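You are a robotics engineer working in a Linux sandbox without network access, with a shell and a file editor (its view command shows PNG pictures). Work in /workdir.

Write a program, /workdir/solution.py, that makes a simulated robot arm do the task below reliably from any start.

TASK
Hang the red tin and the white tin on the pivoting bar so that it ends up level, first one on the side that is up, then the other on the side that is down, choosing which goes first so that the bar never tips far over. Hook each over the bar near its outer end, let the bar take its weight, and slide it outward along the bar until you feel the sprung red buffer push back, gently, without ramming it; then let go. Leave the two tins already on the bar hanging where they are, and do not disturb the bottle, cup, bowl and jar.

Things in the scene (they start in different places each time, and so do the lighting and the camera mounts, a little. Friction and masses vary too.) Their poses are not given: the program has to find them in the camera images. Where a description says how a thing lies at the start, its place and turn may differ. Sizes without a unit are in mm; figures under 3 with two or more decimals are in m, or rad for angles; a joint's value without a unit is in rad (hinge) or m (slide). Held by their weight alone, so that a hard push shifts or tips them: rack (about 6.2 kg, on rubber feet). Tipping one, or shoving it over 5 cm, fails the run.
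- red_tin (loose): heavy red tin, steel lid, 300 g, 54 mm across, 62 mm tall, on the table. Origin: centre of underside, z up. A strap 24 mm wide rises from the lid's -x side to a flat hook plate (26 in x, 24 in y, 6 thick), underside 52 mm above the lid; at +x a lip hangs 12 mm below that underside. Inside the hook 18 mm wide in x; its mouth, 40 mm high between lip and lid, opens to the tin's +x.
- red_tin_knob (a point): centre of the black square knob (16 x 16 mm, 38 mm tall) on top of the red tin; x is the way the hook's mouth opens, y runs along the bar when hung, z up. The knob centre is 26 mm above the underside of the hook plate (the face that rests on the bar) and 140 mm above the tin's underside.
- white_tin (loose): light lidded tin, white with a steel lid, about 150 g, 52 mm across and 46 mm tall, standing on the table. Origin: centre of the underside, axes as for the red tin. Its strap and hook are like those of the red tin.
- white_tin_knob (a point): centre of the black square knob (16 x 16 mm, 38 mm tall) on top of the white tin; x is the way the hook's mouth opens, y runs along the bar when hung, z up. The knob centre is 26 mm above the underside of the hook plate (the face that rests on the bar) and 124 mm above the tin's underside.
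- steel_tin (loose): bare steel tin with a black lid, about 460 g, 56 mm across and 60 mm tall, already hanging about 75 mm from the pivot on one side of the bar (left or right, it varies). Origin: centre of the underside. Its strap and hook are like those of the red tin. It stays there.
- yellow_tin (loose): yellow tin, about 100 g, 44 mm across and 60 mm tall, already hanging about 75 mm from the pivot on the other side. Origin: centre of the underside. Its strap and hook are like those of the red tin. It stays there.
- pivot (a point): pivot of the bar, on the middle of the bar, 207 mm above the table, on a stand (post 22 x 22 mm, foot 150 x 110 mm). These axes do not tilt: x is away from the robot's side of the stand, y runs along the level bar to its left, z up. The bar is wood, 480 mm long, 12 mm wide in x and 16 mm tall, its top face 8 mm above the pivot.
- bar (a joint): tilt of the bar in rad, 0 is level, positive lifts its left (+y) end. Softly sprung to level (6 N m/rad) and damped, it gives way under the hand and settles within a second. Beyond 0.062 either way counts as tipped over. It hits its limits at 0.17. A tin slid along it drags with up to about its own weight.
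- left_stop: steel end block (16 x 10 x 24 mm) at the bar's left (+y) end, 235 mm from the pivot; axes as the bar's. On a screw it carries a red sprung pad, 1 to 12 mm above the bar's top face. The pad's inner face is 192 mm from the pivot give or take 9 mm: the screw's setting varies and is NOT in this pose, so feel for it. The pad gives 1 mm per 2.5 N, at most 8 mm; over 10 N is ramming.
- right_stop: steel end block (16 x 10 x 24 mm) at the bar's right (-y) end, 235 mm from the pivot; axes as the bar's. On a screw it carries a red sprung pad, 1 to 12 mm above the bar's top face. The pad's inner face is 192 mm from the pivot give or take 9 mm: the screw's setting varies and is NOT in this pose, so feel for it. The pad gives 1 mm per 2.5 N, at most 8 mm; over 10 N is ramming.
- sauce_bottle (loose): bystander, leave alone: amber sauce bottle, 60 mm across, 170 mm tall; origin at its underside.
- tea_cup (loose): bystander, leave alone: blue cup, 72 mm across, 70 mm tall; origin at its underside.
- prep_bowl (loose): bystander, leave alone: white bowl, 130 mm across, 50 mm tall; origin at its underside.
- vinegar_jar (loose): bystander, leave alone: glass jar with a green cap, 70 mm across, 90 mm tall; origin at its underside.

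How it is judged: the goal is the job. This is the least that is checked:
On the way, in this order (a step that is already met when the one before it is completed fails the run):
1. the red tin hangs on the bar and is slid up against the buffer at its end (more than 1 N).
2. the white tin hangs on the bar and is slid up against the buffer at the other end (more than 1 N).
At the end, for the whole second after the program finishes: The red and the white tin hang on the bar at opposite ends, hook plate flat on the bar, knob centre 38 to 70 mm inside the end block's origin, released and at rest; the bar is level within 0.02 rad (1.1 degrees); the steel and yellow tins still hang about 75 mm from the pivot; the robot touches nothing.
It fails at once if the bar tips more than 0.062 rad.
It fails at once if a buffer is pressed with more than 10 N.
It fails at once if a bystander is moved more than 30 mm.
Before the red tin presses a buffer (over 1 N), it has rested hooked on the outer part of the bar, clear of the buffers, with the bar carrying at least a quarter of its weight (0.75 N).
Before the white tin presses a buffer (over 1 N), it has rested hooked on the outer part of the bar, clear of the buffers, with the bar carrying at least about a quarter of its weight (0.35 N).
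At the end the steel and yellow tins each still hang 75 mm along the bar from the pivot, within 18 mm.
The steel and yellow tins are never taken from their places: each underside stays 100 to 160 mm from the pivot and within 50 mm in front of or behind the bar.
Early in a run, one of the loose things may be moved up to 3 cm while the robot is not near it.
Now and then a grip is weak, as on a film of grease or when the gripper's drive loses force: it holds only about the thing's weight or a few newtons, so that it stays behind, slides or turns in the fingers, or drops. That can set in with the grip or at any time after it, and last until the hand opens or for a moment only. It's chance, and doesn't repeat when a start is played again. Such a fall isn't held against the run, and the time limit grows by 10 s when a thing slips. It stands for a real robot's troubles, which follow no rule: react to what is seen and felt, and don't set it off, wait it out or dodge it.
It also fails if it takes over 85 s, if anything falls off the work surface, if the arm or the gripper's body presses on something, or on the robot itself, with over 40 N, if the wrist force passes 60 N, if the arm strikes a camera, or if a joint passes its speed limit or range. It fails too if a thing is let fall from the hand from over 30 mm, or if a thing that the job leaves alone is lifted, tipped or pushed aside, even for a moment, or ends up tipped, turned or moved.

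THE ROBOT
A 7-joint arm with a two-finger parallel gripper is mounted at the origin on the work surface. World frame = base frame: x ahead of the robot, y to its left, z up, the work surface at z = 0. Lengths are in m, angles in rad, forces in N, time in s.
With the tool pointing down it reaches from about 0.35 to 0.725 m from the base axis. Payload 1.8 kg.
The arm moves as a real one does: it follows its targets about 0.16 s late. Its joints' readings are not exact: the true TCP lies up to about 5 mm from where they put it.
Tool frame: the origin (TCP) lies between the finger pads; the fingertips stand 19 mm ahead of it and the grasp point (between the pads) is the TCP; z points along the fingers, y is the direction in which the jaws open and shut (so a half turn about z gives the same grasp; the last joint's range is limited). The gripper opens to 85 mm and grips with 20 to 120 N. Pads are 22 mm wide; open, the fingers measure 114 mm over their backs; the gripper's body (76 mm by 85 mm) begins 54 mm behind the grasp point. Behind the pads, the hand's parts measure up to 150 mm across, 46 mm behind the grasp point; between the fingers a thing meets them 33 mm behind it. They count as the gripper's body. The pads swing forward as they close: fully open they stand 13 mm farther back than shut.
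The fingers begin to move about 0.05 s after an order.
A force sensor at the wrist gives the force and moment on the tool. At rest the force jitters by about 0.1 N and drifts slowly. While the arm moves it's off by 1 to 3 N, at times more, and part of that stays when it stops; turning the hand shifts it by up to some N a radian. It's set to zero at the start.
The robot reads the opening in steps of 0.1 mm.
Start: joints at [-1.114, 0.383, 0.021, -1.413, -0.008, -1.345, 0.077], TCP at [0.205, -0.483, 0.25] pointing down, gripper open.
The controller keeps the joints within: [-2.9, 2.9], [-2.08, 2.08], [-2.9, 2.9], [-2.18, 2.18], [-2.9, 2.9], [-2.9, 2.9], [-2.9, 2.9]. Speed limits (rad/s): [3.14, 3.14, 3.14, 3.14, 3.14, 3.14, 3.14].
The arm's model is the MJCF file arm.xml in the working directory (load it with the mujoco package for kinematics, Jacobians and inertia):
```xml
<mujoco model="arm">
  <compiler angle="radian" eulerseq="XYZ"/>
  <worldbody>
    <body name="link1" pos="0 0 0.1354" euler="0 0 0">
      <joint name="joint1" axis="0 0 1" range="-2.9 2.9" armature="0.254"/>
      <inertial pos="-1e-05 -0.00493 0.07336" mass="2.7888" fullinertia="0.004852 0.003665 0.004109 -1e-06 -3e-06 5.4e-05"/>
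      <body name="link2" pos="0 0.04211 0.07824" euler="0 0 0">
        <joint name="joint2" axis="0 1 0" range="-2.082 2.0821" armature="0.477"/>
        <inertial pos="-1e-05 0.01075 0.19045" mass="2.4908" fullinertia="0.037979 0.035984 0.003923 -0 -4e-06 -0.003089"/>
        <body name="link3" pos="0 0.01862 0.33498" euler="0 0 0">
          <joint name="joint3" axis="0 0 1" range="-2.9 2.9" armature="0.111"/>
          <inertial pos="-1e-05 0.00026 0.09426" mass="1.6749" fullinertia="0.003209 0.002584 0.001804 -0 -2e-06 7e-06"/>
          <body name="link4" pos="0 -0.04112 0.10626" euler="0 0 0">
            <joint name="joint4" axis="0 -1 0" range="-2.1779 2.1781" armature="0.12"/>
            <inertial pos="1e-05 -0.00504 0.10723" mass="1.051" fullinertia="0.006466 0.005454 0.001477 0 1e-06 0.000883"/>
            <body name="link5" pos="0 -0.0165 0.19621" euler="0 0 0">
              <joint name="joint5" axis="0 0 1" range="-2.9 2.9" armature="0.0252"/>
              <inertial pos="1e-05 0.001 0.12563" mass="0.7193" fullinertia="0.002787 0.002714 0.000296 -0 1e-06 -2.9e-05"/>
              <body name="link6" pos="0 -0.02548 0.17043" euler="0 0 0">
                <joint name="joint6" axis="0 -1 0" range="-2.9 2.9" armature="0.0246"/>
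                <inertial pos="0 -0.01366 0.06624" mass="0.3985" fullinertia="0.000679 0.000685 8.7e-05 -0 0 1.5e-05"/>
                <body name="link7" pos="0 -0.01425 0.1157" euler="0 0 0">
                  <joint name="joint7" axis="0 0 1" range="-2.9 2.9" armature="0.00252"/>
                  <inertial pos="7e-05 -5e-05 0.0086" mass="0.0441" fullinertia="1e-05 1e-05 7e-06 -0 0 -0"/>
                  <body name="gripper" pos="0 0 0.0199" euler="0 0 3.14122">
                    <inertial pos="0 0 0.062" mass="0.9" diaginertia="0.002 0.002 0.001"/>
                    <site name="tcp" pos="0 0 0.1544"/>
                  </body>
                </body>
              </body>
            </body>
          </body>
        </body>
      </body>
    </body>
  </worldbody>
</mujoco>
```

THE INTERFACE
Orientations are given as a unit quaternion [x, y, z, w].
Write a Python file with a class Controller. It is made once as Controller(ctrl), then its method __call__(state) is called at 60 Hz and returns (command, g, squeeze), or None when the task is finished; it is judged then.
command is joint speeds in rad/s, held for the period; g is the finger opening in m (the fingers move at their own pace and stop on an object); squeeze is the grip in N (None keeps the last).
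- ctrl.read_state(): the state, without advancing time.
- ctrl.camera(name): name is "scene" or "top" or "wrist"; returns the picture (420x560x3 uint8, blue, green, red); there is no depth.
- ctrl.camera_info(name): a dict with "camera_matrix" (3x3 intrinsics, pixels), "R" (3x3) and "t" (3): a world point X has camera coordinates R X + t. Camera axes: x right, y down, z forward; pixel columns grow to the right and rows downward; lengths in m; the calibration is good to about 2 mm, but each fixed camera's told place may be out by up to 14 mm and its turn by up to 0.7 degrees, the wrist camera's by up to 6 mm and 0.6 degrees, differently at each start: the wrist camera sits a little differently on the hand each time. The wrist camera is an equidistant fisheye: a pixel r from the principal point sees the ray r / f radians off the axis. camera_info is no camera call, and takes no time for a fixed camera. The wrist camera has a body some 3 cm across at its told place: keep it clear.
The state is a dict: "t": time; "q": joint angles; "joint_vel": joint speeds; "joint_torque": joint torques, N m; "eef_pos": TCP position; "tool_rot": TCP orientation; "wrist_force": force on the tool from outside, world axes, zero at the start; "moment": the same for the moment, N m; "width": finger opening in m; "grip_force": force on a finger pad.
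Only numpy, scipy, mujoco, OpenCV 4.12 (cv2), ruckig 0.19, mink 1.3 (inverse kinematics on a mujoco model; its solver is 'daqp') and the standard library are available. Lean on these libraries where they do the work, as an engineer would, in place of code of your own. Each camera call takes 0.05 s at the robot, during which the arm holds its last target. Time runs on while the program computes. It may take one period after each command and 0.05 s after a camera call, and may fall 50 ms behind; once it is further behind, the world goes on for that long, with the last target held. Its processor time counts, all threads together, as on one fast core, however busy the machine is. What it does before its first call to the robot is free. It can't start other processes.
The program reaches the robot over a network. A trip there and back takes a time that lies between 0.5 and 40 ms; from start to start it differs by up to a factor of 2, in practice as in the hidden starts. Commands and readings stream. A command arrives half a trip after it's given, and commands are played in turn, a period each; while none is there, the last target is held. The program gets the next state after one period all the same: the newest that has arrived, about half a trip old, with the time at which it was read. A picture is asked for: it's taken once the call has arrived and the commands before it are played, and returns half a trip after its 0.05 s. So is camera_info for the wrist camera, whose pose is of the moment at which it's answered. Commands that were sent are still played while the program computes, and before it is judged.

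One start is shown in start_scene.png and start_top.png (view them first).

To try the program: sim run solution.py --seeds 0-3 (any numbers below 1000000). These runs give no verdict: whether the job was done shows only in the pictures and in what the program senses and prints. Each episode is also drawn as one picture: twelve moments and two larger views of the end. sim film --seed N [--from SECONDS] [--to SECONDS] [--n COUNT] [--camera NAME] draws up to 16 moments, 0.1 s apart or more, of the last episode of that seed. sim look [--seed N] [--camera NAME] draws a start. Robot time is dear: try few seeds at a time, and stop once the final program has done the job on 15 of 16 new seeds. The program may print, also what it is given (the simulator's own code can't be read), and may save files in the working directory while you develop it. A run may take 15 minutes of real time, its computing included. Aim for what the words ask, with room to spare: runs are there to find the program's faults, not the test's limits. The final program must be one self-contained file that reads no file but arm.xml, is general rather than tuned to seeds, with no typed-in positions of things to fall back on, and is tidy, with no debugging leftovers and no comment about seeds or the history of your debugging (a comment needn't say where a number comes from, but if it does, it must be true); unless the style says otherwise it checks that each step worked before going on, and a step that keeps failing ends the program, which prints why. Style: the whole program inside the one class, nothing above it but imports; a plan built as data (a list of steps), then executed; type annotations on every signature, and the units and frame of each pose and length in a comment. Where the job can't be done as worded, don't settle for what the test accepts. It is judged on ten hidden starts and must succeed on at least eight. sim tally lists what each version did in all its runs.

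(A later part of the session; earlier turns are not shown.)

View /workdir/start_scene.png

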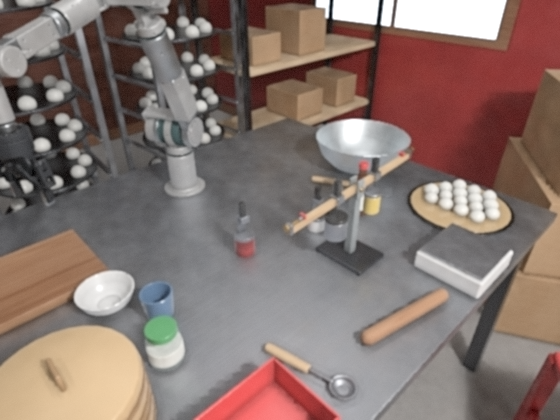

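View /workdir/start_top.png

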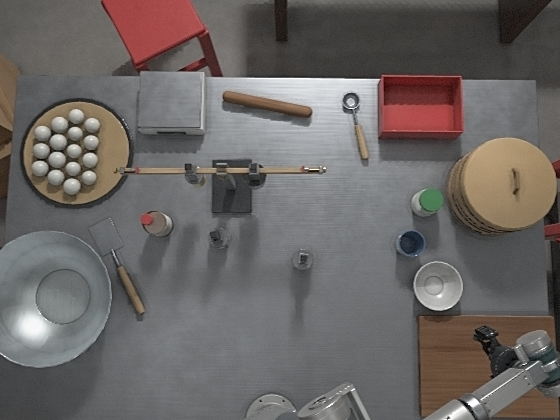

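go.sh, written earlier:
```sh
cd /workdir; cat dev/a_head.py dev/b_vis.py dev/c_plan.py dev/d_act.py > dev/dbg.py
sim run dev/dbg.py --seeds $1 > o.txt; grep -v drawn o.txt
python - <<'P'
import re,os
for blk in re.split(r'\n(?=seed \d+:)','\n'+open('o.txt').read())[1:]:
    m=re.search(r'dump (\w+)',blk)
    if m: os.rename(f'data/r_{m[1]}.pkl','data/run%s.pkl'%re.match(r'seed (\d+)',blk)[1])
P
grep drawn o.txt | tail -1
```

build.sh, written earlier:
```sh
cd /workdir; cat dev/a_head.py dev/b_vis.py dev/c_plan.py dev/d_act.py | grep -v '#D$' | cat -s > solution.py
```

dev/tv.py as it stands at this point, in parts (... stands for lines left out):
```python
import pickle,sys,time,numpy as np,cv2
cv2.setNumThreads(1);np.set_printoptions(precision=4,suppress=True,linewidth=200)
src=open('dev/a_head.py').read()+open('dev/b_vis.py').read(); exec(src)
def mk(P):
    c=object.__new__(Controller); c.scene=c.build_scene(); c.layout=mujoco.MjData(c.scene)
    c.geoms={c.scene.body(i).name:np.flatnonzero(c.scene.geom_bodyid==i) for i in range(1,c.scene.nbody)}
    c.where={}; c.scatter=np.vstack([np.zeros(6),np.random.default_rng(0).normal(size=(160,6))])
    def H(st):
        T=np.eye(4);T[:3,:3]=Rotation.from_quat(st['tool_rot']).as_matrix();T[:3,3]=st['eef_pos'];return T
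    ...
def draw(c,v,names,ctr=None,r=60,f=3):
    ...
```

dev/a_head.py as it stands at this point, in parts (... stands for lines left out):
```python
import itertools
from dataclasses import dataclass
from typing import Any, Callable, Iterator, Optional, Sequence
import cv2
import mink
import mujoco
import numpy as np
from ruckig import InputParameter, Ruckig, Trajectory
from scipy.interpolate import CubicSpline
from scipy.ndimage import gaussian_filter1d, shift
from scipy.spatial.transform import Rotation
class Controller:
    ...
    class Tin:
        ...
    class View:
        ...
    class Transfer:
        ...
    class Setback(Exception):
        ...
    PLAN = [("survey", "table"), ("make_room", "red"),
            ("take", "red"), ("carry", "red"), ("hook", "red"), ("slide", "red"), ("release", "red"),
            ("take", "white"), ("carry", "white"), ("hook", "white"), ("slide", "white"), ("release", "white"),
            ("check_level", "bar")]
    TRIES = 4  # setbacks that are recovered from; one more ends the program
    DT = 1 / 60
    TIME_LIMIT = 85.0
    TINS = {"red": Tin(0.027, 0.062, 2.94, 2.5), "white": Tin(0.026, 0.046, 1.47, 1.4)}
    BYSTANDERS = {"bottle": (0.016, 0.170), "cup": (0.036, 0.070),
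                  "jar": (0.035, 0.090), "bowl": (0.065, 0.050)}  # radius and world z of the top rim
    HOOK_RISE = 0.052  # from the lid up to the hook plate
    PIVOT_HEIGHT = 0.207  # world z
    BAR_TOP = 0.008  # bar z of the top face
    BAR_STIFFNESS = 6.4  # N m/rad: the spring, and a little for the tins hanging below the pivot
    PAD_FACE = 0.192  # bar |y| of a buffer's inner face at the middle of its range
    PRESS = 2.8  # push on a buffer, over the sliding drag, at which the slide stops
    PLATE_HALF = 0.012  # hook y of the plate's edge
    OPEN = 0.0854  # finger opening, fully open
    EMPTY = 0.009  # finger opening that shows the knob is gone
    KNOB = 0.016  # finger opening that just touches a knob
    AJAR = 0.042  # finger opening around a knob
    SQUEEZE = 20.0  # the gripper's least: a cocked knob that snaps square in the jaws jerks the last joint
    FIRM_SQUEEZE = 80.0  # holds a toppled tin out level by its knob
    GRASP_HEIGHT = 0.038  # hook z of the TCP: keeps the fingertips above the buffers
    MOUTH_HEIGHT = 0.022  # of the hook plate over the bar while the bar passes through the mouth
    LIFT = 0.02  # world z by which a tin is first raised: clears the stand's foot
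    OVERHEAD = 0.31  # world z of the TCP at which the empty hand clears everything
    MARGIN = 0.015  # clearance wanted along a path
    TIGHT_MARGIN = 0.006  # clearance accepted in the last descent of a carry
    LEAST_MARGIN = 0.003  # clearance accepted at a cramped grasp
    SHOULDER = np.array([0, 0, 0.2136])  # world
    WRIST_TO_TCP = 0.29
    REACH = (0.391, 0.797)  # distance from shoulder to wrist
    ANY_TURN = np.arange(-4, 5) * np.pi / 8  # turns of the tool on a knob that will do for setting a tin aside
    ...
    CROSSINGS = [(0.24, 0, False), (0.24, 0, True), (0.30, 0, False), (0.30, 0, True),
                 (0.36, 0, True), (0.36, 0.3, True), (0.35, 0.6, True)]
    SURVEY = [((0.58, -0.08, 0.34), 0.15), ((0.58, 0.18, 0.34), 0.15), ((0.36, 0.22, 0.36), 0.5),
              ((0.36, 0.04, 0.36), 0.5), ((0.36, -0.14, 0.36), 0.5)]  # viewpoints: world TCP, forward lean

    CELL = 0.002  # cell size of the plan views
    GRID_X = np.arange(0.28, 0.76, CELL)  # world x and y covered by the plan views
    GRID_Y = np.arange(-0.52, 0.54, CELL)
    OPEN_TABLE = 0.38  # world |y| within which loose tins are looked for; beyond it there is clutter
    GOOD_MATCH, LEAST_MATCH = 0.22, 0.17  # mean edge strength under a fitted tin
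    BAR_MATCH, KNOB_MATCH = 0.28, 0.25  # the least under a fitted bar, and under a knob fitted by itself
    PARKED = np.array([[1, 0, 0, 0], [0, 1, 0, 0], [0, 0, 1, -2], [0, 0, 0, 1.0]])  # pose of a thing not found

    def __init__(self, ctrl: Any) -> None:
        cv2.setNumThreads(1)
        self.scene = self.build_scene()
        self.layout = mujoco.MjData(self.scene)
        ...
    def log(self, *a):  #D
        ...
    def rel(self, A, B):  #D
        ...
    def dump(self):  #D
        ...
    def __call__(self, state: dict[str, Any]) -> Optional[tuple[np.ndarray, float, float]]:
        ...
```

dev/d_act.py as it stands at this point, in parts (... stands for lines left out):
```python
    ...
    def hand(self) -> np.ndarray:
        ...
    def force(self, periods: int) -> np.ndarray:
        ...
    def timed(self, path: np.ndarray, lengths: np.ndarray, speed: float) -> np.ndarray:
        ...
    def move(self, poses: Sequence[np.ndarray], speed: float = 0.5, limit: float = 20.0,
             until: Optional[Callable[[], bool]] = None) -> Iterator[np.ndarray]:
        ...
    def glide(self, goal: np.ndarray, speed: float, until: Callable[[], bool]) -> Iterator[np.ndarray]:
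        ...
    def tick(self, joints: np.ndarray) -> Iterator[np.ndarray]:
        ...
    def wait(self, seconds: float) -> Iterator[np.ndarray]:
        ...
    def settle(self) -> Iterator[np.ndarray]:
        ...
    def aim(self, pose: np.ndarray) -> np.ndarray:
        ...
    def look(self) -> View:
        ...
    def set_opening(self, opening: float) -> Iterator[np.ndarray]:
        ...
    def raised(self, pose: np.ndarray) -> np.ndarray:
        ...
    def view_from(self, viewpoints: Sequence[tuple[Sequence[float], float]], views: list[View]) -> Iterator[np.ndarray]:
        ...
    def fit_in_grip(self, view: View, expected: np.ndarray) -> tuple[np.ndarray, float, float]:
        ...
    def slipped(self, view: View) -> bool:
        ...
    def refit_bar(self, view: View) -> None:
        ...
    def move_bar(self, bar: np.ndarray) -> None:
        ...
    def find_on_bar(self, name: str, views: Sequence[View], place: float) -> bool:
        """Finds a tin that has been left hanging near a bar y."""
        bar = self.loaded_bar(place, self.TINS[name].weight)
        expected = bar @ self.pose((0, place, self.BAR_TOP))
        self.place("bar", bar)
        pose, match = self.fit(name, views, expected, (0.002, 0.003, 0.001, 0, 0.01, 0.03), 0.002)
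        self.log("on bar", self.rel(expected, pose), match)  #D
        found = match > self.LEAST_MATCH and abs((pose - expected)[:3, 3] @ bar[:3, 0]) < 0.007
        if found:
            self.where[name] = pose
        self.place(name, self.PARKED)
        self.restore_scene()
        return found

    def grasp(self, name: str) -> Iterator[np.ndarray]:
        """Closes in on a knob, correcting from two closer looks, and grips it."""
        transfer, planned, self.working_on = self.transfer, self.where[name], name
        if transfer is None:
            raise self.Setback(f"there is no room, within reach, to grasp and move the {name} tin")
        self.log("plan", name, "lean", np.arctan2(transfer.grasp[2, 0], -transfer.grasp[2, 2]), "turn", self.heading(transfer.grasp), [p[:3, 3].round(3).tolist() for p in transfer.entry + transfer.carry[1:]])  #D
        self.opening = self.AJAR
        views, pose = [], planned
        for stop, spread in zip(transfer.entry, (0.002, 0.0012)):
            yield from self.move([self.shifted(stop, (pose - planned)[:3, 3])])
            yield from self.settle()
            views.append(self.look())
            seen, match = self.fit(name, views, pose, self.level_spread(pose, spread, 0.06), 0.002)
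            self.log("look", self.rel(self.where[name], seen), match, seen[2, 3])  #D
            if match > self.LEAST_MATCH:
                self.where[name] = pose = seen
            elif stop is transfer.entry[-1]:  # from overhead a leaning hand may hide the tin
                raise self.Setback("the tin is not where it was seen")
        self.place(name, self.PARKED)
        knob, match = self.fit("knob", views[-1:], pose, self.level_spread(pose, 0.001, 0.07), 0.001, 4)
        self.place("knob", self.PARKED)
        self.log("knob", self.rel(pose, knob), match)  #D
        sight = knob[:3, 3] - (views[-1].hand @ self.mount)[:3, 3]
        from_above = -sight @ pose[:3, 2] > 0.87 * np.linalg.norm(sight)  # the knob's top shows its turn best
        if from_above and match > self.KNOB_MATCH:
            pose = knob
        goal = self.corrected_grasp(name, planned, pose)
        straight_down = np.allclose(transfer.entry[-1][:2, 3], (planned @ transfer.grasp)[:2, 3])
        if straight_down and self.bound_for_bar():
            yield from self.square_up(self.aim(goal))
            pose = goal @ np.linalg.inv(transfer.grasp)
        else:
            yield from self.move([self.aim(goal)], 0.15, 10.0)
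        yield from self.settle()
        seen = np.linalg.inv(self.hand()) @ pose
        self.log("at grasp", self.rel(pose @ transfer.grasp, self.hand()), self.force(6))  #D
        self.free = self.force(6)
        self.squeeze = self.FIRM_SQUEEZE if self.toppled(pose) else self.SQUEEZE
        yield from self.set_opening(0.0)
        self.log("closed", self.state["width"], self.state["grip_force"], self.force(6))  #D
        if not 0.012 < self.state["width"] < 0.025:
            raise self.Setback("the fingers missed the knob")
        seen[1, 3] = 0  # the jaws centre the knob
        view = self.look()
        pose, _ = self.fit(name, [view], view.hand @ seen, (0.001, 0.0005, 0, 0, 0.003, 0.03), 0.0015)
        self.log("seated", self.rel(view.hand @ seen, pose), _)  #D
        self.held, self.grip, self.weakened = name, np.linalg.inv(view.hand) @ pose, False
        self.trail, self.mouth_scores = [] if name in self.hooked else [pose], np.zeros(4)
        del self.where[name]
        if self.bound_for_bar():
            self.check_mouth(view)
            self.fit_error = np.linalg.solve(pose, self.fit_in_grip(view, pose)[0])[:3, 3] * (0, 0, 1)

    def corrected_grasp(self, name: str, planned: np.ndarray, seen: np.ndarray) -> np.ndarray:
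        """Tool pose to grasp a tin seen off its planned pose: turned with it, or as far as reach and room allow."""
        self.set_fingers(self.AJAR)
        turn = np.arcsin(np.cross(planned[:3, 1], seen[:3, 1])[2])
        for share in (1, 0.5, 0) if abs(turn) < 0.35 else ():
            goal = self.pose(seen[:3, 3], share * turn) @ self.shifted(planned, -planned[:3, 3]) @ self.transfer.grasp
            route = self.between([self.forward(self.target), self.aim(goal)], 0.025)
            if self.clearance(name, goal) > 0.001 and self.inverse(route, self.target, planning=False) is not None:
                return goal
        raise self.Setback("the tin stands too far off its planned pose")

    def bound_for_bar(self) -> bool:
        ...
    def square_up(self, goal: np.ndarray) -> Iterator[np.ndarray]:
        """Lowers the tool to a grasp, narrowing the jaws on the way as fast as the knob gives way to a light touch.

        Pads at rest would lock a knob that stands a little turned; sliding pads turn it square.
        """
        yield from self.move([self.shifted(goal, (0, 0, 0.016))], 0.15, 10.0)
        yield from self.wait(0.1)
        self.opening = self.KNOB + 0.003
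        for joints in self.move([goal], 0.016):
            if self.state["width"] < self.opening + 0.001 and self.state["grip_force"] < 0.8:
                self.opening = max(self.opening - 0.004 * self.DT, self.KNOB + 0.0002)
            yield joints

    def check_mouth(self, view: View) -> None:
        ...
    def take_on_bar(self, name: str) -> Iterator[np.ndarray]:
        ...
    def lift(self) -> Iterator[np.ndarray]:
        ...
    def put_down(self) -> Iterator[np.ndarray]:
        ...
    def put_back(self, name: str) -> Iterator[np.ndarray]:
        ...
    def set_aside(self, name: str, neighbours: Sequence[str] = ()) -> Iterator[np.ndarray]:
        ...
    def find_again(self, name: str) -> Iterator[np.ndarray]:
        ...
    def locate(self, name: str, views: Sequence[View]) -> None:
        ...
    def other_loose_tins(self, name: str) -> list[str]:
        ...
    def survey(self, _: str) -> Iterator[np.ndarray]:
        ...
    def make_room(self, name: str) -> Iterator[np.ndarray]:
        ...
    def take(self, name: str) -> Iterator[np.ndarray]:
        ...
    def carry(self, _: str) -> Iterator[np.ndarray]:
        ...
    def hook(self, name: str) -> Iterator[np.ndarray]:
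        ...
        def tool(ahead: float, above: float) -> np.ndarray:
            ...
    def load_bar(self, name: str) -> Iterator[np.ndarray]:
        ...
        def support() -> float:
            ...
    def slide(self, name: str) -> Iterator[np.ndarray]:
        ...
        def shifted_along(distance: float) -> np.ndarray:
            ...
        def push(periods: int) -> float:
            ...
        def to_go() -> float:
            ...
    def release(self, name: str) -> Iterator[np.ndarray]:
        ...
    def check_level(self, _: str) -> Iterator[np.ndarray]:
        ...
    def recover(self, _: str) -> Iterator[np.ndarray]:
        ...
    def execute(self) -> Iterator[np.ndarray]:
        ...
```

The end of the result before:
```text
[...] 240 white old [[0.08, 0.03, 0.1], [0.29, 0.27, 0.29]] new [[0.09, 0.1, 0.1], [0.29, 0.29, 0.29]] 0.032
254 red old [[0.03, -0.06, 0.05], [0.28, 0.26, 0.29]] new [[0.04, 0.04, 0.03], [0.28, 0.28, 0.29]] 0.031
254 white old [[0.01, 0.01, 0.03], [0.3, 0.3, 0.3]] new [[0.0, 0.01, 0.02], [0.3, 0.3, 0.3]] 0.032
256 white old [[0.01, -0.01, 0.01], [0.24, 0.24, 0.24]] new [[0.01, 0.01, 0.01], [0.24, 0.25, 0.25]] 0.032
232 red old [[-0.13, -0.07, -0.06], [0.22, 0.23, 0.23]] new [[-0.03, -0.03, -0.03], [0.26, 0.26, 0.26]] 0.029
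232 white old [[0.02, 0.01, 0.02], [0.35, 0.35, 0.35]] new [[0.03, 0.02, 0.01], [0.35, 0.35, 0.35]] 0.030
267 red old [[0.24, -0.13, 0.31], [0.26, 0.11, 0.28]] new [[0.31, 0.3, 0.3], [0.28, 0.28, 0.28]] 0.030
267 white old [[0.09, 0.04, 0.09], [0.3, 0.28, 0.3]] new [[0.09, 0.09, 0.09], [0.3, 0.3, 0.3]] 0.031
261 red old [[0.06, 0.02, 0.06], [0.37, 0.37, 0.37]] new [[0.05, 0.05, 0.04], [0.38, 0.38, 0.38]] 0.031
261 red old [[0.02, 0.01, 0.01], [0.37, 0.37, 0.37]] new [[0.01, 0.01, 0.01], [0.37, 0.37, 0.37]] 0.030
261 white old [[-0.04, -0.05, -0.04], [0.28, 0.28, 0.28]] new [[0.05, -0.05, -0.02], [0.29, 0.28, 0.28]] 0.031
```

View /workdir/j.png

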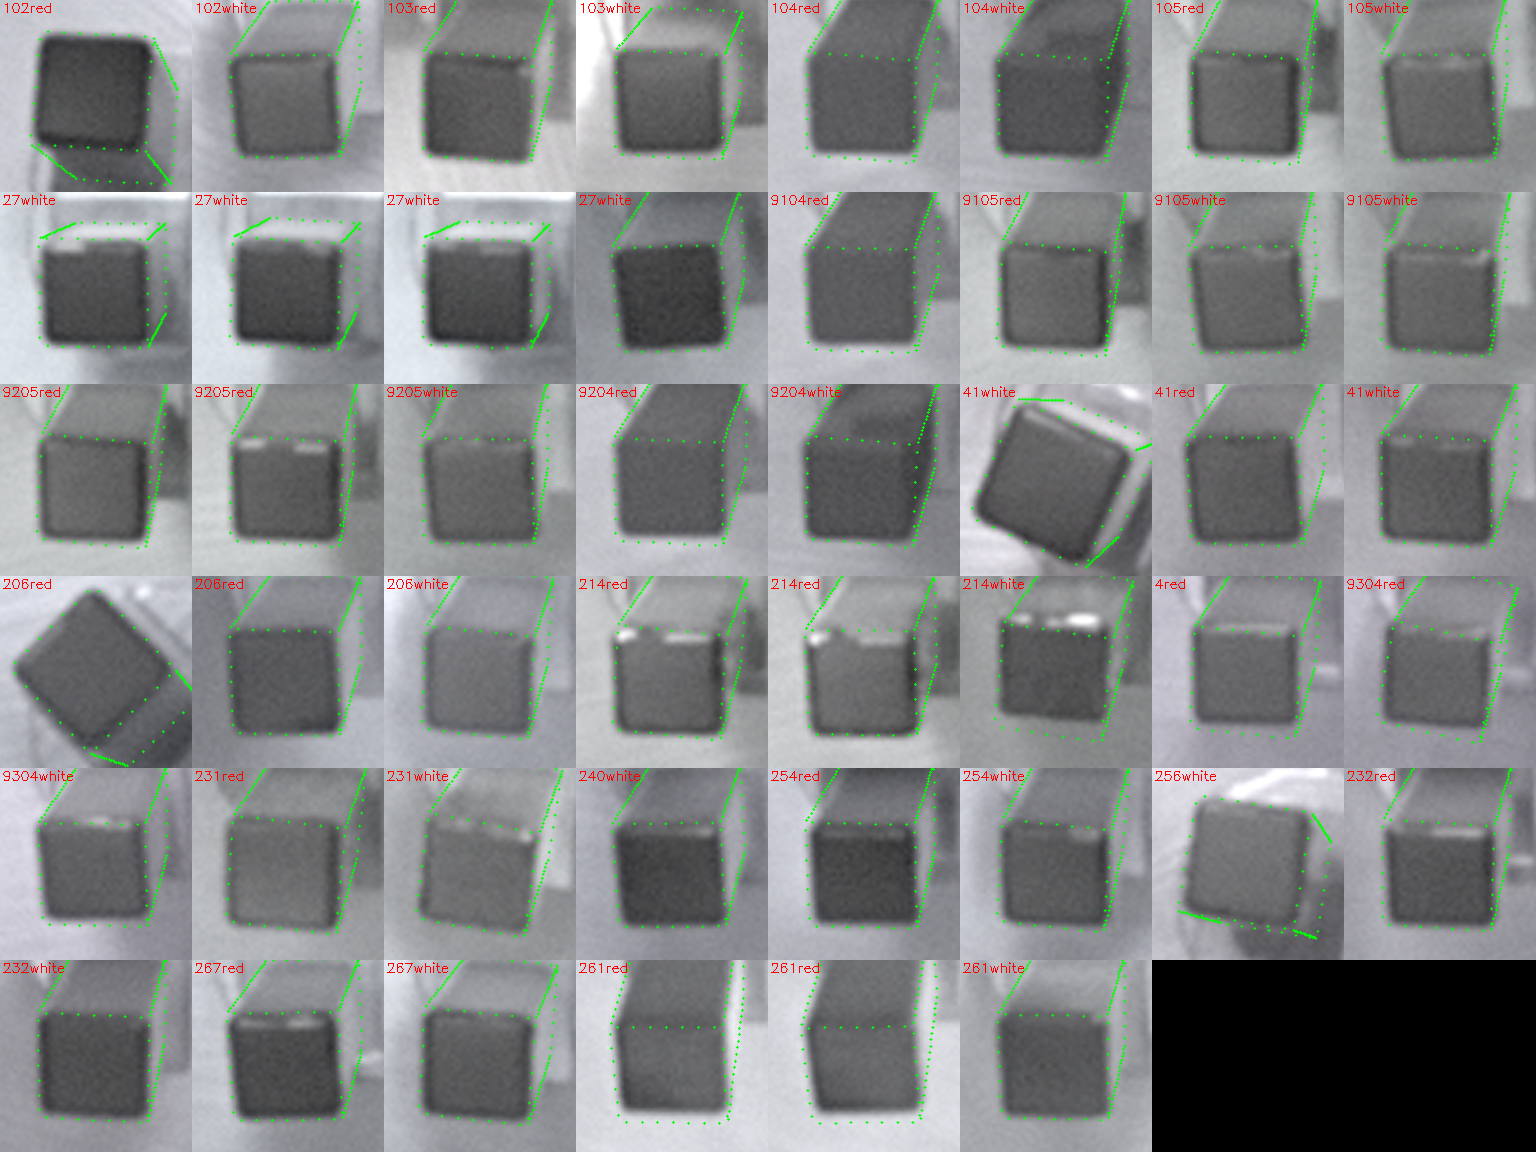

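```bash
cd /workdir; python - <<'P'
exec(open('dev/ed.py').read())
edit('dev/a_head.py',[("BAR_MATCH, KNOB_MATCH = 0.28, 0.25","BAR_MATCH, KNOB_MATCH = 0.28, 0.21")])
edit('dev/d_act.py',[('''        self.place(name, self.PARKED)
        knob, match = self.fit("knob", views[-1:], pose, self.level_spread(pose, 0.001, 0.07), 0.001, 4)
        self.place("knob", self.PARKED)
        self.log("knob", self.rel(pose, knob), match)  #D
        sight = knob[:3, 3] - (views[-1].hand @ self.mount)[:3, 3]
        from_above = -sight @ pose[:3, 2] > 0.87 * np.linalg.norm(sight)  # the knob's top shows its turn best
        if from_above and match > self.KNOB_MATCH:
            pose = knob
''','''        self.place(name, self.PARKED)
        pose = self.by_knob(views[-1], pose)
'''),
('''    def corrected_grasp(self''','''    def by_knob(self, view: View, pose: np.ndarray) -> np.ndarray:
        """A standing tin's pose, refined from the square top of its knob if the view looks down on that."""
        sight = pose[:3, 3] - (view.hand @ self.mount)[:3, 3]
        if self.toppled(pose) or -sight[2] < 0.87 * np.linalg.norm(sight):
            return pose
        knob, _ = max((self.fit("knob", [view], pose @ self.pose(yaw=turn), (0.002, 0.002, 0, 0, 0, 0.06), 0.001, 2)
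                       for turn in (-0.3, -0.15, 0, 0.15, 0.3)), key=lambda result: result[1])
        knob, match = self.fit("knob", [view], knob, (0.0007, 0.0007, 0, 0, 0, 0.04), 0.001)
        self.place("knob", self.PARKED)
        self.log("knob", self.rel(pose, knob), match)  #D
        return knob if match > self.KNOB_MATCH else pose

    def corrected_grasp(self'''),
('''            if self.state["width"] < self.opening + 0.001 and self.state["grip_force"] < 0.8:
''','''            if self.state["grip_force"] > 2.0:
                self.opening += 0.008 * self.DT
            elif self.state["width"] < self.opening + 0.001 and self.state["grip_force"] < 0.8:
''')])
P
bash dev/go.sh 267,240 | grep -Ev '^ *[0-9.]+ (mouth|bar|votes|buffer|eased|grip|rel|plan|engaged) '
```

```text
seed 267: ran (52.65 s, 1.27 s of it while the program computed)
  peaks (forces smoothed over 0.04 s; joint_speed as a share of its limit): {'wrist_N': 4.63, 'joint_speed': 0.49}
  printed:
    8.0 mount [-5.4113  2.6807  0.2546] bar [ 0.662  -0.091   0.2071] -0.1274 0.0419 0.5234 [-0.193, 0.19]
    8.0 red found [ 0.3955 -0.2294  0.1099] 0.0858 0.303 5
    8.0 white found [0.5634 0.0319 0.0985] 0.2105 0.3015 5
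    10.0 look d[-1.5 -0.7 0.0]mm r[0.000 0.000 -0.274] 0.2788 0.1141
    11.3 look d[0.5 -0.7 0.0]mm r[0.000 0.000 -0.230] 0.2373 0.1141
    11.3 knob d[1.9 -2.2 0.0]mm r[0.000 0.000 0.514] 0.2976
    13.1 at grasp d[0.3 -0.2 -0.0]mm r[-0.001 0.001 -0.001] [ 0.5301 -0.8144  2.6516]
    13.4 closed 0.0155 23.739 [ 0.2303 -0.4527  4.2778]
    13.4 seated d[-1.1 0.3 -0.0]mm r[0.000 -0.011 0.012] 0.3226
    14.4 lifted [-0.1637 -0.2565 -5.5322]
    21.8 loaded [ 0.1192 -0.2502  2.5506] 2.5
    25.9 pressed 2.8993 drag 0.3389 past 0.0031 [-1.468  -3.1632  1.9823]
    28.7 on bar d[0.3 1.9 -1.1]mm r[0.000 0.006 0.007] 0.2877
    30.3 look d[-1.7 0.7 0.0]mm r[0.000 0.000 -0.076] 0.2939 0.0981
    31.6 look d[0.4 -1.7 0.0]mm r[0.000 0.000 0.002] 0.236 0.0981
    31.6 knob d[0.7 -2.0 0.0]mm r[0.000 0.000 -0.013] 0.2972
    33.5 at grasp d[0.1 -0.2 0.1]mm r[-0.001 0.001 -0.001] [ 0.3744 -0.8791  1.0549]
    33.7 closed 0.0155 23.1893 [ 0.7957 -0.9289  0.96  ]
    33.8 seated d[-1.4 1.4 -0.0]mm r[-0.000 -0.010 -0.029] 0.3159
    34.7 lifted [ 0.3397  0.1056 -2.8306]
    41.9 loaded [-0.2341 -0.212   1.3562] 1.4
    45.9 pressed 3.816 drag 0.4634 past 0.0016 [-0.7366  4.4669  1.3777]
    48.6 on bar d[0.1 -0.3 0.3]mm r[0.000 -0.002 0.002] 0.3452
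    Both tins hang at their buffers; the bar's tilt reads +0.013 rad, give or take 0.01.
    dump f91b93
seed 240: ran (53.78 s, 1.77 s of it while the program computed)
  peaks (forces smoothed over 0.04 s; joint_speed as a share of its limit): {'wrist_N': 5.38, 'joint_speed': 0.49}
  printed:
    7.9 mount [ 4.1743 -1.0315 -0.9499] bar [ 0.522  -0.1084  0.2069] -0.0194 -0.0407 0.4356 [-0.198, 0.196]
    7.9 red found [0.5685 0.047  0.1112] 0.1455 0.3427 5
    7.9 white found [ 0.3941 -0.2083  0.0968] 0.1615 0.2763 3
    10.9 look d[-0.4 -0.6 0.0]mm r[0.000 0.000 -0.020] 0.296 0.1139
    12.1 look d[-0.0 0.6 0.0]mm r[0.000 0.000 0.020] 0.3186 0.1139
    14.0 at grasp d[0.1 -0.8 0.4]mm r[-0.001 0.001 -0.000] [ 5.2021 -7.8344  3.2704]
    14.2 closed 0.0155 23.6722 [ 5.1493 -8.088   3.8131]
    14.3 seated d[0.7 -0.6 -0.0]mm r[-0.000 -0.004 -0.003] 0.371
    15.2 lifted [-0.1742  0.0568 -4.9996]
    24.2 loaded [0.5858 0.4535 1.9014] 2.5
    28.1 pressed 3.1258 drag 0.811 past 0.002 [-0.1547  4.0247  1.9822]
    30.7 on bar d[-1.4 -0.6 -0.4]mm r[-0.000 -0.016 -0.062] 0.3811
    32.5 look d[1.0 0.6 0.0]mm r[0.000 0.000 -0.063] 0.2859 0.0979
    33.7 look d[1.4 0.2 0.0]mm r[0.000 0.000 -0.018] 0.2981 0.0979
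    33.7 knob d[2.1 -0.2 0.0]mm r[0.000 0.000 0.082] 0.2716
    35.6 at grasp d[-0.1 -0.2 0.3]mm r[-0.000 0.000 -0.000] [ 6.4879 -7.5926 -0.4377]
    35.9 closed 0.0155 22.8047 [ 6.3967 -7.992   0.1187]
    35.9 seated d[-1.2 -0.5 0.0]mm r[-0.000 -0.006 -0.011] 0.4046
    36.8 lifted [-0.5154 -0.4546 -1.5343]
    42.8 loaded [-0.2958 -0.0293  1.2755] 1.4
    46.8 pressed 4.1907 drag 0.4463 past 0.0032 [-1.243  -4.6812  1.3683]
    49.6 on bar d[-0.3 0.7 0.2]mm r[-0.000 -0.003 -0.022] 0.3917
    Both tins hang at their buffers; the bar's tilt reads +0.007 rad, give or take 0.01.
    dump e8b395
2 run
seed 267 drawn, picture: /workdir/pics/film_136_267.png
```

```bash
cd /workdir; bash dev/build.sh; awk 'length>120' solution.py; md5sum solution.py; sim run solution.py --seeds 270-277 | grep -v drawn; sim tally | tail -1
```

```text
b05110b86d075c873f00c93948d6911e  solution.py
seed 270: ran (58.93 s, 2.04 s of it while the program computed)
  peaks (forces smoothed over 0.04 s; joint_speed as a share of its limit): {'wrist_N': 5.26, 'joint_speed': 0.49}
  printed:
    14.5 s: the grip on the red tin has lost force.
    15.1 s, take red: the grip is weak.
    Both tins hang at their buffers; the bar's tilt reads -0.008 rad, give or take 0.01.
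seed 271: ran (50.29 s, 1.64 s of it while the program computed)
  peaks (forces smoothed over 0.04 s; joint_speed as a share of its limit): {'wrist_N': 4.56, 'joint_speed': 0.49}
  printed:
    Both tins hang at their buffers; the bar's tilt reads +0.005 rad, give or take 0.01.
seed 272: ran (65.84 s, 1.93 s of it while the program computed)
  peaks (forces smoothed over 0.04 s; joint_speed as a share of its limit): {'wrist_N': 8.39, 'joint_speed': 0.49}
  printed:
    Both tins hang at their buffers; the bar's tilt reads -0.006 rad, give or take 0.01.
seed 273: ran (50.48 s, 1.64 s of it while the program computed)
  peaks (forces smoothed over 0.04 s; joint_speed as a share of its limit): {'wrist_N': 5.23, 'joint_speed': 0.49}
  printed:
    Both tins hang at their buffers; the bar's tilt reads -0.024 rad, give or take 0.01.
seed 274: ran (66.21 s, 1.62 s of it while the program computed)
  peaks (forces smoothed over 0.04 s; joint_speed as a share of its limit): {'wrist_N': 6.71, 'joint_speed': 0.49}
  printed:
    Both tins hang at their buffers; the bar's tilt reads -0.009 rad, give or take 0.01.
seed 275: ran (52.13 s, 1.82 s of it while the program computed)
  peaks (forces smoothed over 0.04 s; joint_speed as a share of its limit): {'wrist_N': 5.28, 'joint_speed': 0.49}
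  printed:
    Both tins hang at their buffers; the bar's tilt reads +0.011 rad, give or take 0.01.
seed 276: ran (62.23 s, 2.01 s of it while the program computed)
  peaks (forces smoothed over 0.04 s; joint_speed as a share of its limit): {'wrist_N': 13.39, 'joint_speed': 0.49}
  printed:
    Both tins hang at their buffers; the bar's tilt reads +0.012 rad, give or take 0.01.
seed 277: ran (51.33 s, 1.76 s of it while the program computed)
  peaks (forces smoothed over 0.04 s; joint_speed as a share of its limit): {'wrist_N': 4.43, 'joint_speed': 0.49}
  printed:
    Both tins hang at their buffers; the bar's tilt reads -0.011 rad, give or take 0.01.
8 run
version 42, solution.py as it stands: 8 runs, on seeds 270-277; peak wrist force 13 N, highest fall 0 mm, largest shift of a thing to be left alone 0 mm
```

```bash
cd /workdir; ls -t pics/*273* ; ls -t dev; cat dev/tr2.py | head -40; grep -l "opposite\|np.pi" dev/i*.py dev/l*.py 2>/dev/null
```

```bash
cd /workdir; cp $(ls -t pics/film*_273.png | head -1) j.png
```

View /workdir/j.png

```text
pics/film_144_273.png
dbg.py
d_act.py
a_head.py
tk.py
t267.py
c_plan.py
tslip.py
t256.py
i1.py
b_vis.py
tm3.py
t231.py
tp2.py
tall.py
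tb.py
tr2.py
tr.py
ty.py
tj.py
build.sh
i2.py
tm2.py
t206.py
tl.py
ed.py
inject.py
t41.py
tw.py
tf.py
tg.py
sh.py
lib.py
go.sh
tp.py
tq.py
tm.py
tv.py
p2.py
p1.py
p0.py
exec(open('dev/lib.py').read())
import glob
for f in sorted(glob.glob('data/run*.pkl')):
    s=f[8:-4]
    if len(s)>3: continue
    c,D=load(s); c.log=lambda *a:0; vs=[view(c,D,i) for i in range(5)]; old=dict(D['rec'][5][4] if len(D['rec'])>5 else D['where']); c.where={k:v for k,v in old.items() if k not in c.TINS}; c.restore_scene(); o=s
    for n in c.TINS:
        ok=c.find_tin(n,vs); o+=' %s %s'%(ok,c.rel(old[n],c.where[n]) if n in old else (c.where[n][:2,3],c.heading(c.where[n])))
    print(o)
dev/i1.py
dev/i2.py
```

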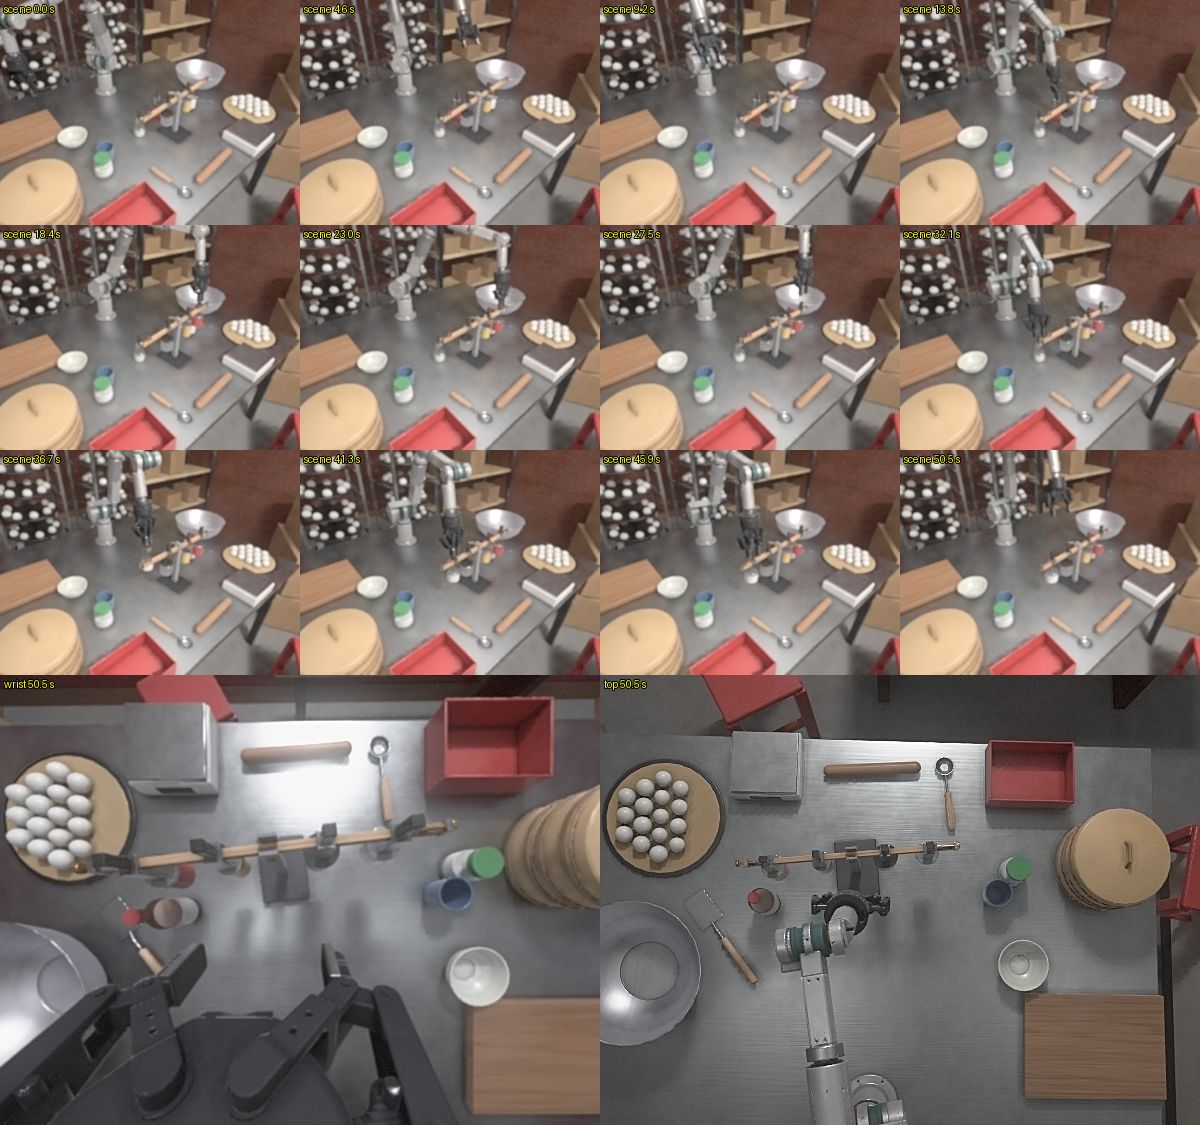

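```bash
cd /workdir; tail -28 dev/i2.py
```

```text
        while steps:
            step, name = steps.pop(0)
            try:
                yield from getattr(self, step)(name)
            except self.Setback as setback:
                failures += 1
                print(f"{self.state['t']:.1f} s, {step} {name}: {setback}.")
                if failures > self.TRIES:
                    print("Giving up: too many setbacks.")
                    return
                steps = [("recover", name)] + [(step, name) for step, name in self.PLAN if name not in self.hung]

def _wrap(step, tin, period, kind):
    plain = getattr(Controller, step)
    def wrapped(self, name):
        done = self.__dict__.setdefault("done", set())
        for i, q in enumerate(plain(self, name)):
            if name == tin and (step, tin) not in done:
                if i == period:
                    print("INJECT", step, tin, kind, self.state["t"])
                    if kind == "fail":
                        done.add((step, tin)); raise self.Setback("injected")
                    self.opening = 0.022
                if i == period + 20:
                    self.opening = 0.0; done.add((step, tin))
            yield q
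    setattr(Controller, step, wrapped)
_wrap("carry","white",100,"drop")
```

```bash
cd /workdir; cat dev/[a-d]_*.py > dev/i3.py; cat >> dev/i3.py <<'P'

_cl = Controller.check_level
def _check(self, n):
    yield from _cl(self, n)
    bar = self.where["bar"]
    for yaw in (0, 0.8, 1.57, 2.4, 0, -0.8, -1.57, -2.4):
        views=[]
        for ahead in (-0.04,):
            yield from self.move([self.pose((*(bar @ (ahead, 0, 0, 1))[:2], 0.36), yaw, 0, np.pi)], 0.6)
            yield from self.settle(); views.append(self.look())
        p,m=self.fit("bar", views, bar, (0.002, 0.002, 0.002, 0.01, 0, 0.005))
        print("TILT", yaw, round(p[2,1],4), round(m,2))
    import pickle; pickle.dump([self.ctrl.camera("scene"), self.ctrl.camera_info("scene"), self.s0, self.bar0, bar], open("data/lev.pkl","wb"))
Controller.check_level=_check
_sv=Controller.survey
def _s(self,n):
    yield from _sv(self,n)
    if not hasattr(self,"s0"): self.s0=self.ctrl.camera("scene"); self.bar0=self.where["bar"].copy()
Controller.survey=_s
P
sim run dev/i3.py --seeds 273 | grep -E 'seed|TILT|Both|mount|buffer|on bar|loaded|pressed'
```

```text
seed 273: ran (61.89 s, 1.53 s of it while the program computed)
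    7.9 mount [3.5733 2.6043 2.2062] bar [0.5961 0.0503 0.2061] 0.1143 0.0321 0.5347 [-0.183, 0.201]
    17.2 buffer 0.202
    21.0 loaded [-0.4087 -0.0818  2.7203] 2.5
    24.9 pressed 3.6457 drag 0.0815 past 0.0014 [-1.1959 -3.9655  2.3073]
    27.8 on bar d[-2.8 -1.1 -0.6]mm r[-0.000 -0.004 -0.025] 0.3749
    36.5 buffer -0.184
    39.9 loaded [0.3468 0.2047 1.642 ] 1.4
    43.7 pressed 3.5983 drag 0.3239 past 0.0024 [-1.059   3.893   1.0884]
    46.2 on bar d[-0.6 -1.0 0.4]mm r[-0.000 -0.007 -0.007] 0.3438
    Both tins hang at their buffers; the bar's tilt reads -0.020 rad, give or take 0.01.
    TILT 0 -0.0224 0.53
    TILT 0.8 -0.0115 0.51
    TILT 1.57 -0.0365 0.68
    TILT 2.4 -0.0205 0.58
    TILT 0 -0.0068 0.53
    TILT -0.8 -0.0177 0.67
    TILT -1.57 -0.0075 0.65
    TILT -2.4 -0.0016 0.51
seed 273 drawn, picture: /workdir/pics/film_145_273.png
```

```bash
cd /workdir; md5sum solution.py; sim run solution.py --seeds 278-285 | grep -v drawn; sim tally | grep "as it stands"
```

```text
b05110b86d075c873f00c93948d6911e  solution.py
seed 278: ran (58.62 s, 2.02 s of it while the program computed)
  peaks (forces smoothed over 0.04 s; joint_speed as a share of its limit): {'wrist_N': 4.6, 'joint_speed': 0.49}
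  printed:
    33.8 s: the grip on the white tin has lost force.
    34.0 s, take white: the grip is weak.
    34.0 s: the grip on the white tin has lost force.
    42.1 s: the grip on the white tin has lost force.
    Both tins hang at their buffers; the bar's tilt reads +0.010 rad, give or take 0.01.
seed 279: ran (59.94 s, 1.62 s of it while the program computed)
  peaks (forces smoothed over 0.04 s; joint_speed as a share of its limit): {'wrist_N': 5.24, 'joint_speed': 0.49}
  printed:
    14.5 s, take red: the grip is weak.
    Both tins hang at their buffers; the bar's tilt reads +0.015 rad, give or take 0.01.
seed 280: ran (50.56 s, 1.48 s of it while the program computed)
  peaks (forces smoothed over 0.04 s; joint_speed as a share of its limit): {'wrist_N': 5.32, 'joint_speed': 0.49}
  printed:
    Both tins hang at their buffers; the bar's tilt reads +0.011 rad, give or take 0.01.
seed 281: ran (49.88 s, 1.64 s of it while the program computed)
  peaks (forces smoothed over 0.04 s; joint_speed as a share of its limit): {'wrist_N': 5.27, 'joint_speed': 0.49}
  printed:
    Both tins hang at their buffers; the bar's tilt reads -0.002 rad, give or take 0.01.
seed 282: ran (71.82 s, 2.17 s of it while the program computed)
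  peaks (forces smoothed over 0.04 s; joint_speed as a share of its limit): {'wrist_N': 10.58, 'joint_speed': 0.62}
  printed:
    28.6 s: the grip on the red tin has lost force.
    28.7 s, carry red: the tin slipped out of the fingers.
    Both tins hang at their buffers; the bar's tilt reads +0.011 rad, give or take 0.01.
seed 283: ran (54.68 s, 2.34 s of it while the program computed)
  peaks (forces smoothed over 0.04 s; joint_speed as a share of its limit): {'wrist_N': 4.68, 'joint_speed': 0.49}
  printed:
    Both tins hang at their buffers; the bar's tilt reads +0.001 rad, give or take 0.01.
seed 284: ran (53.42 s, 1.89 s of it while the program computed)
  peaks (forces smoothed over 0.04 s; joint_speed as a share of its limit): {'wrist_N': 5.27, 'joint_speed': 0.49}
  printed:
    Both tins hang at their buffers; the bar's tilt reads -0.009 rad, give or take 0.01.
seed 285: ran (66.28 s, 1.57 s of it while the program computed)
  peaks (forces smoothed over 0.04 s; joint_speed as a share of its limit): {'wrist_N': 9.78, 'joint_speed': 0.49}
  printed:
    Both tins hang at their buffers; the bar's tilt reads +0.017 rad, give or take 0.01.
8 run
version 42, solution.py as it stands: 16 runs, on seeds 270-285; peak wrist force 13 N, highest fall 0 mm, largest shift of a thing to be left alone 0 mm
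```

```bash
cd /workdir; python - <<'P'
import cv2,glob,os,numpy as np
ims=[]
for s in range(270,286):
    fs=sorted(glob.glob(f'pics/film_*_{s}.png'),key=os.path.getmtime); f=fs[0]
    im=cv2.imread(f)[675:,:600][60:330]; im=cv2.resize(im,(480,216)); cv2.putText(im,str(s),(4,20),0,.7,(0,255,255),2); ims.append(im)
cv2.imwrite('j.png',np.vstack([np.hstack(ims[k:k+4]) for k in range(0,16,4)]))
P
cp $(ls -t pics/film*_282.png | head -1) j2.png
python - <<'P'
import ast,re
src=open('/workdir/solution.py').read(); t=ast.parse(src)
print([type(n).__name__ for n in t.body])
for n in ast.walk(t):
    if isinstance(n,ast.FunctionDef):
        miss=[a.arg for a in n.args.args if a.annotation is None and a.arg!='self']
        if miss or n.returns is None: print('unannotated',n.name,miss)
        if len(re.findall(r'\b'+n.name+r'\b',src))<2: print('unused',n.name)
for c in set(re.findall(r'\b[A-Z][A-Z_]{2,}\b',src)):
    if len(re.findall(r'\b'+c+r'\b',src))<2: print('once',c)
print(re.findall(r'.*(?:seed|debug|pickle|open\().*',src))
P
```

View /workdir/j.png

View /workdir/j2.png

```text
['Import', 'ImportFrom', 'ImportFrom', 'Import', 'Import', 'Import', 'Import', 'ImportFrom', 'ImportFrom', 'ImportFrom', 'ImportFrom', 'ClassDef']
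unused __init__
unused __call__
once INTER_NEAREST
once BORDER_CONSTANT
once ZYX
[]
```

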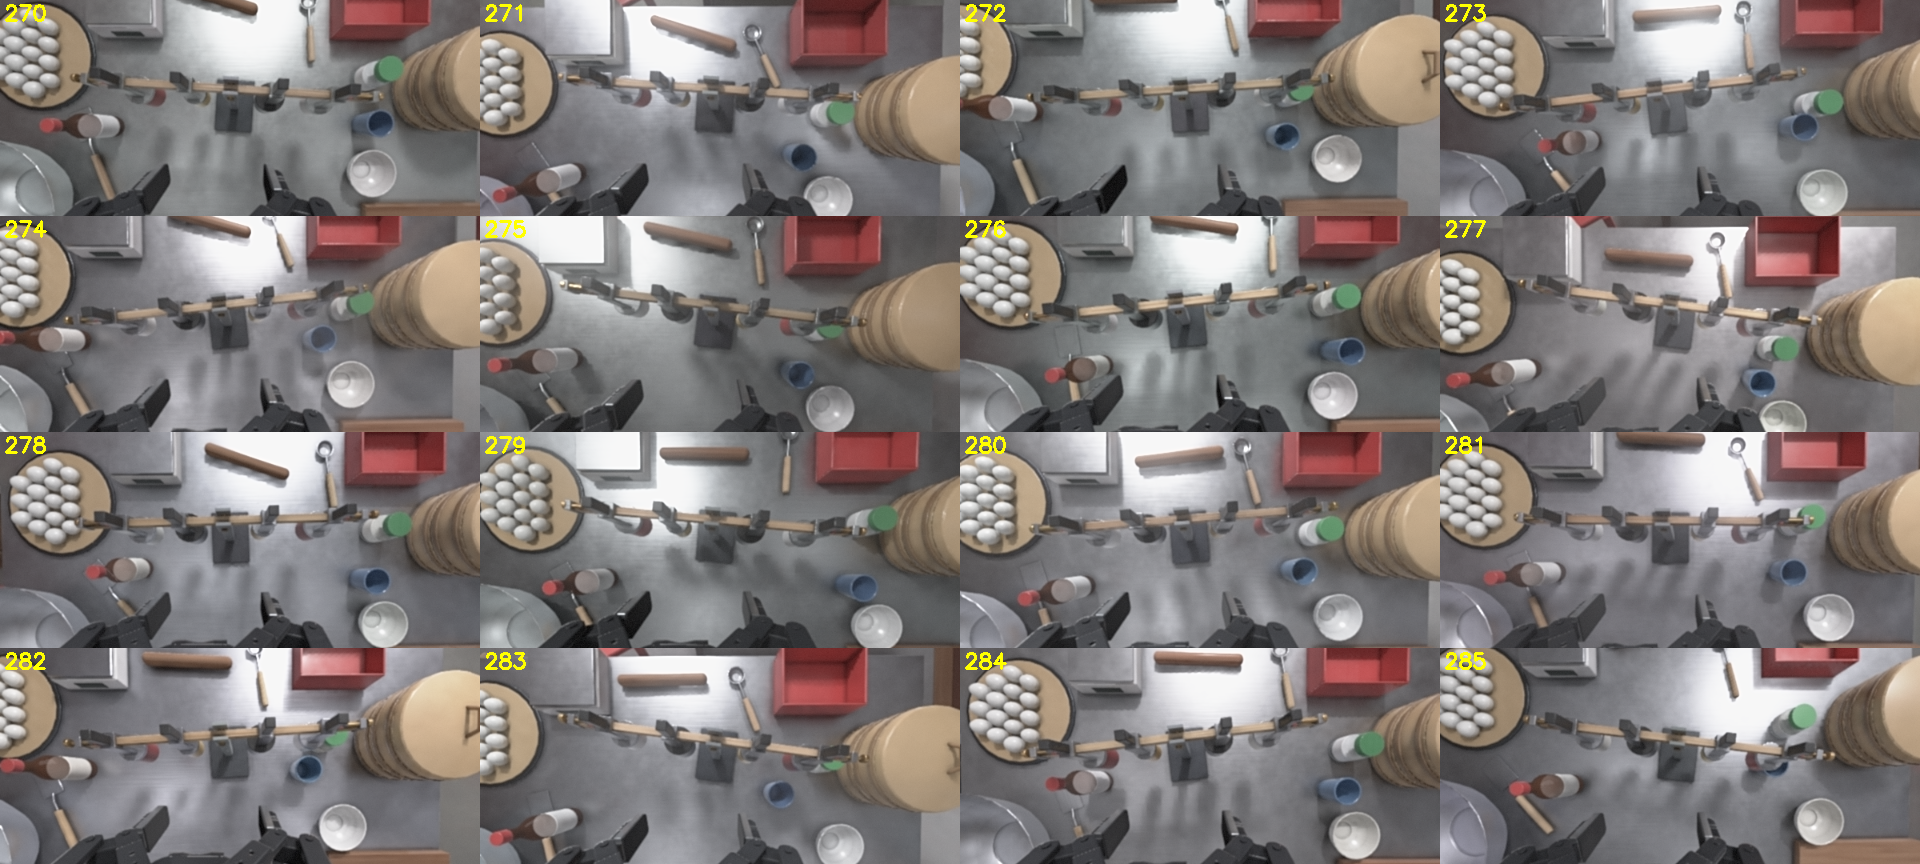

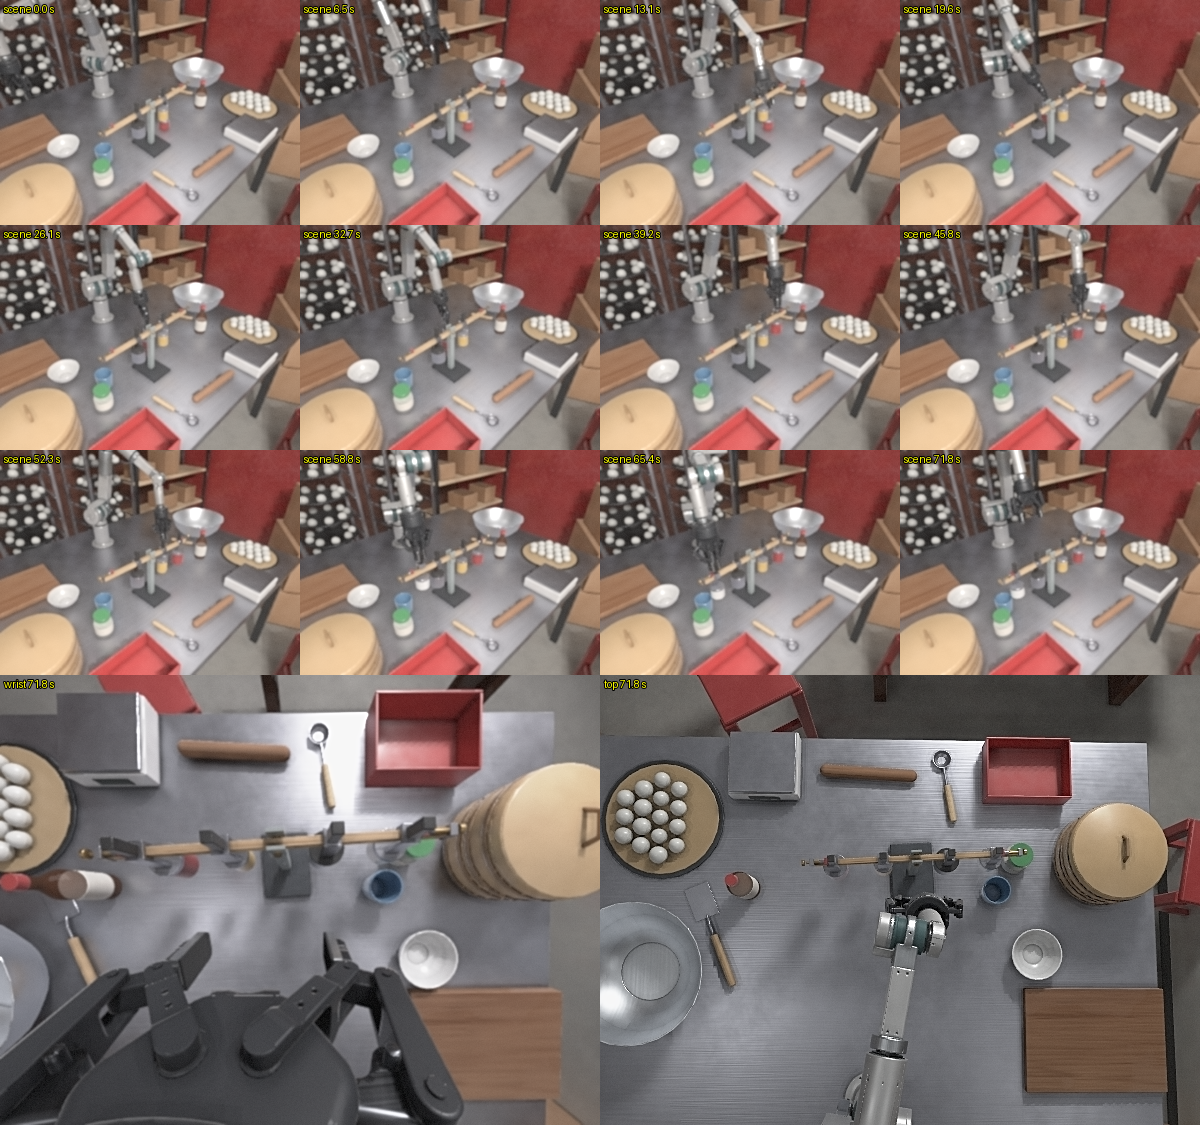

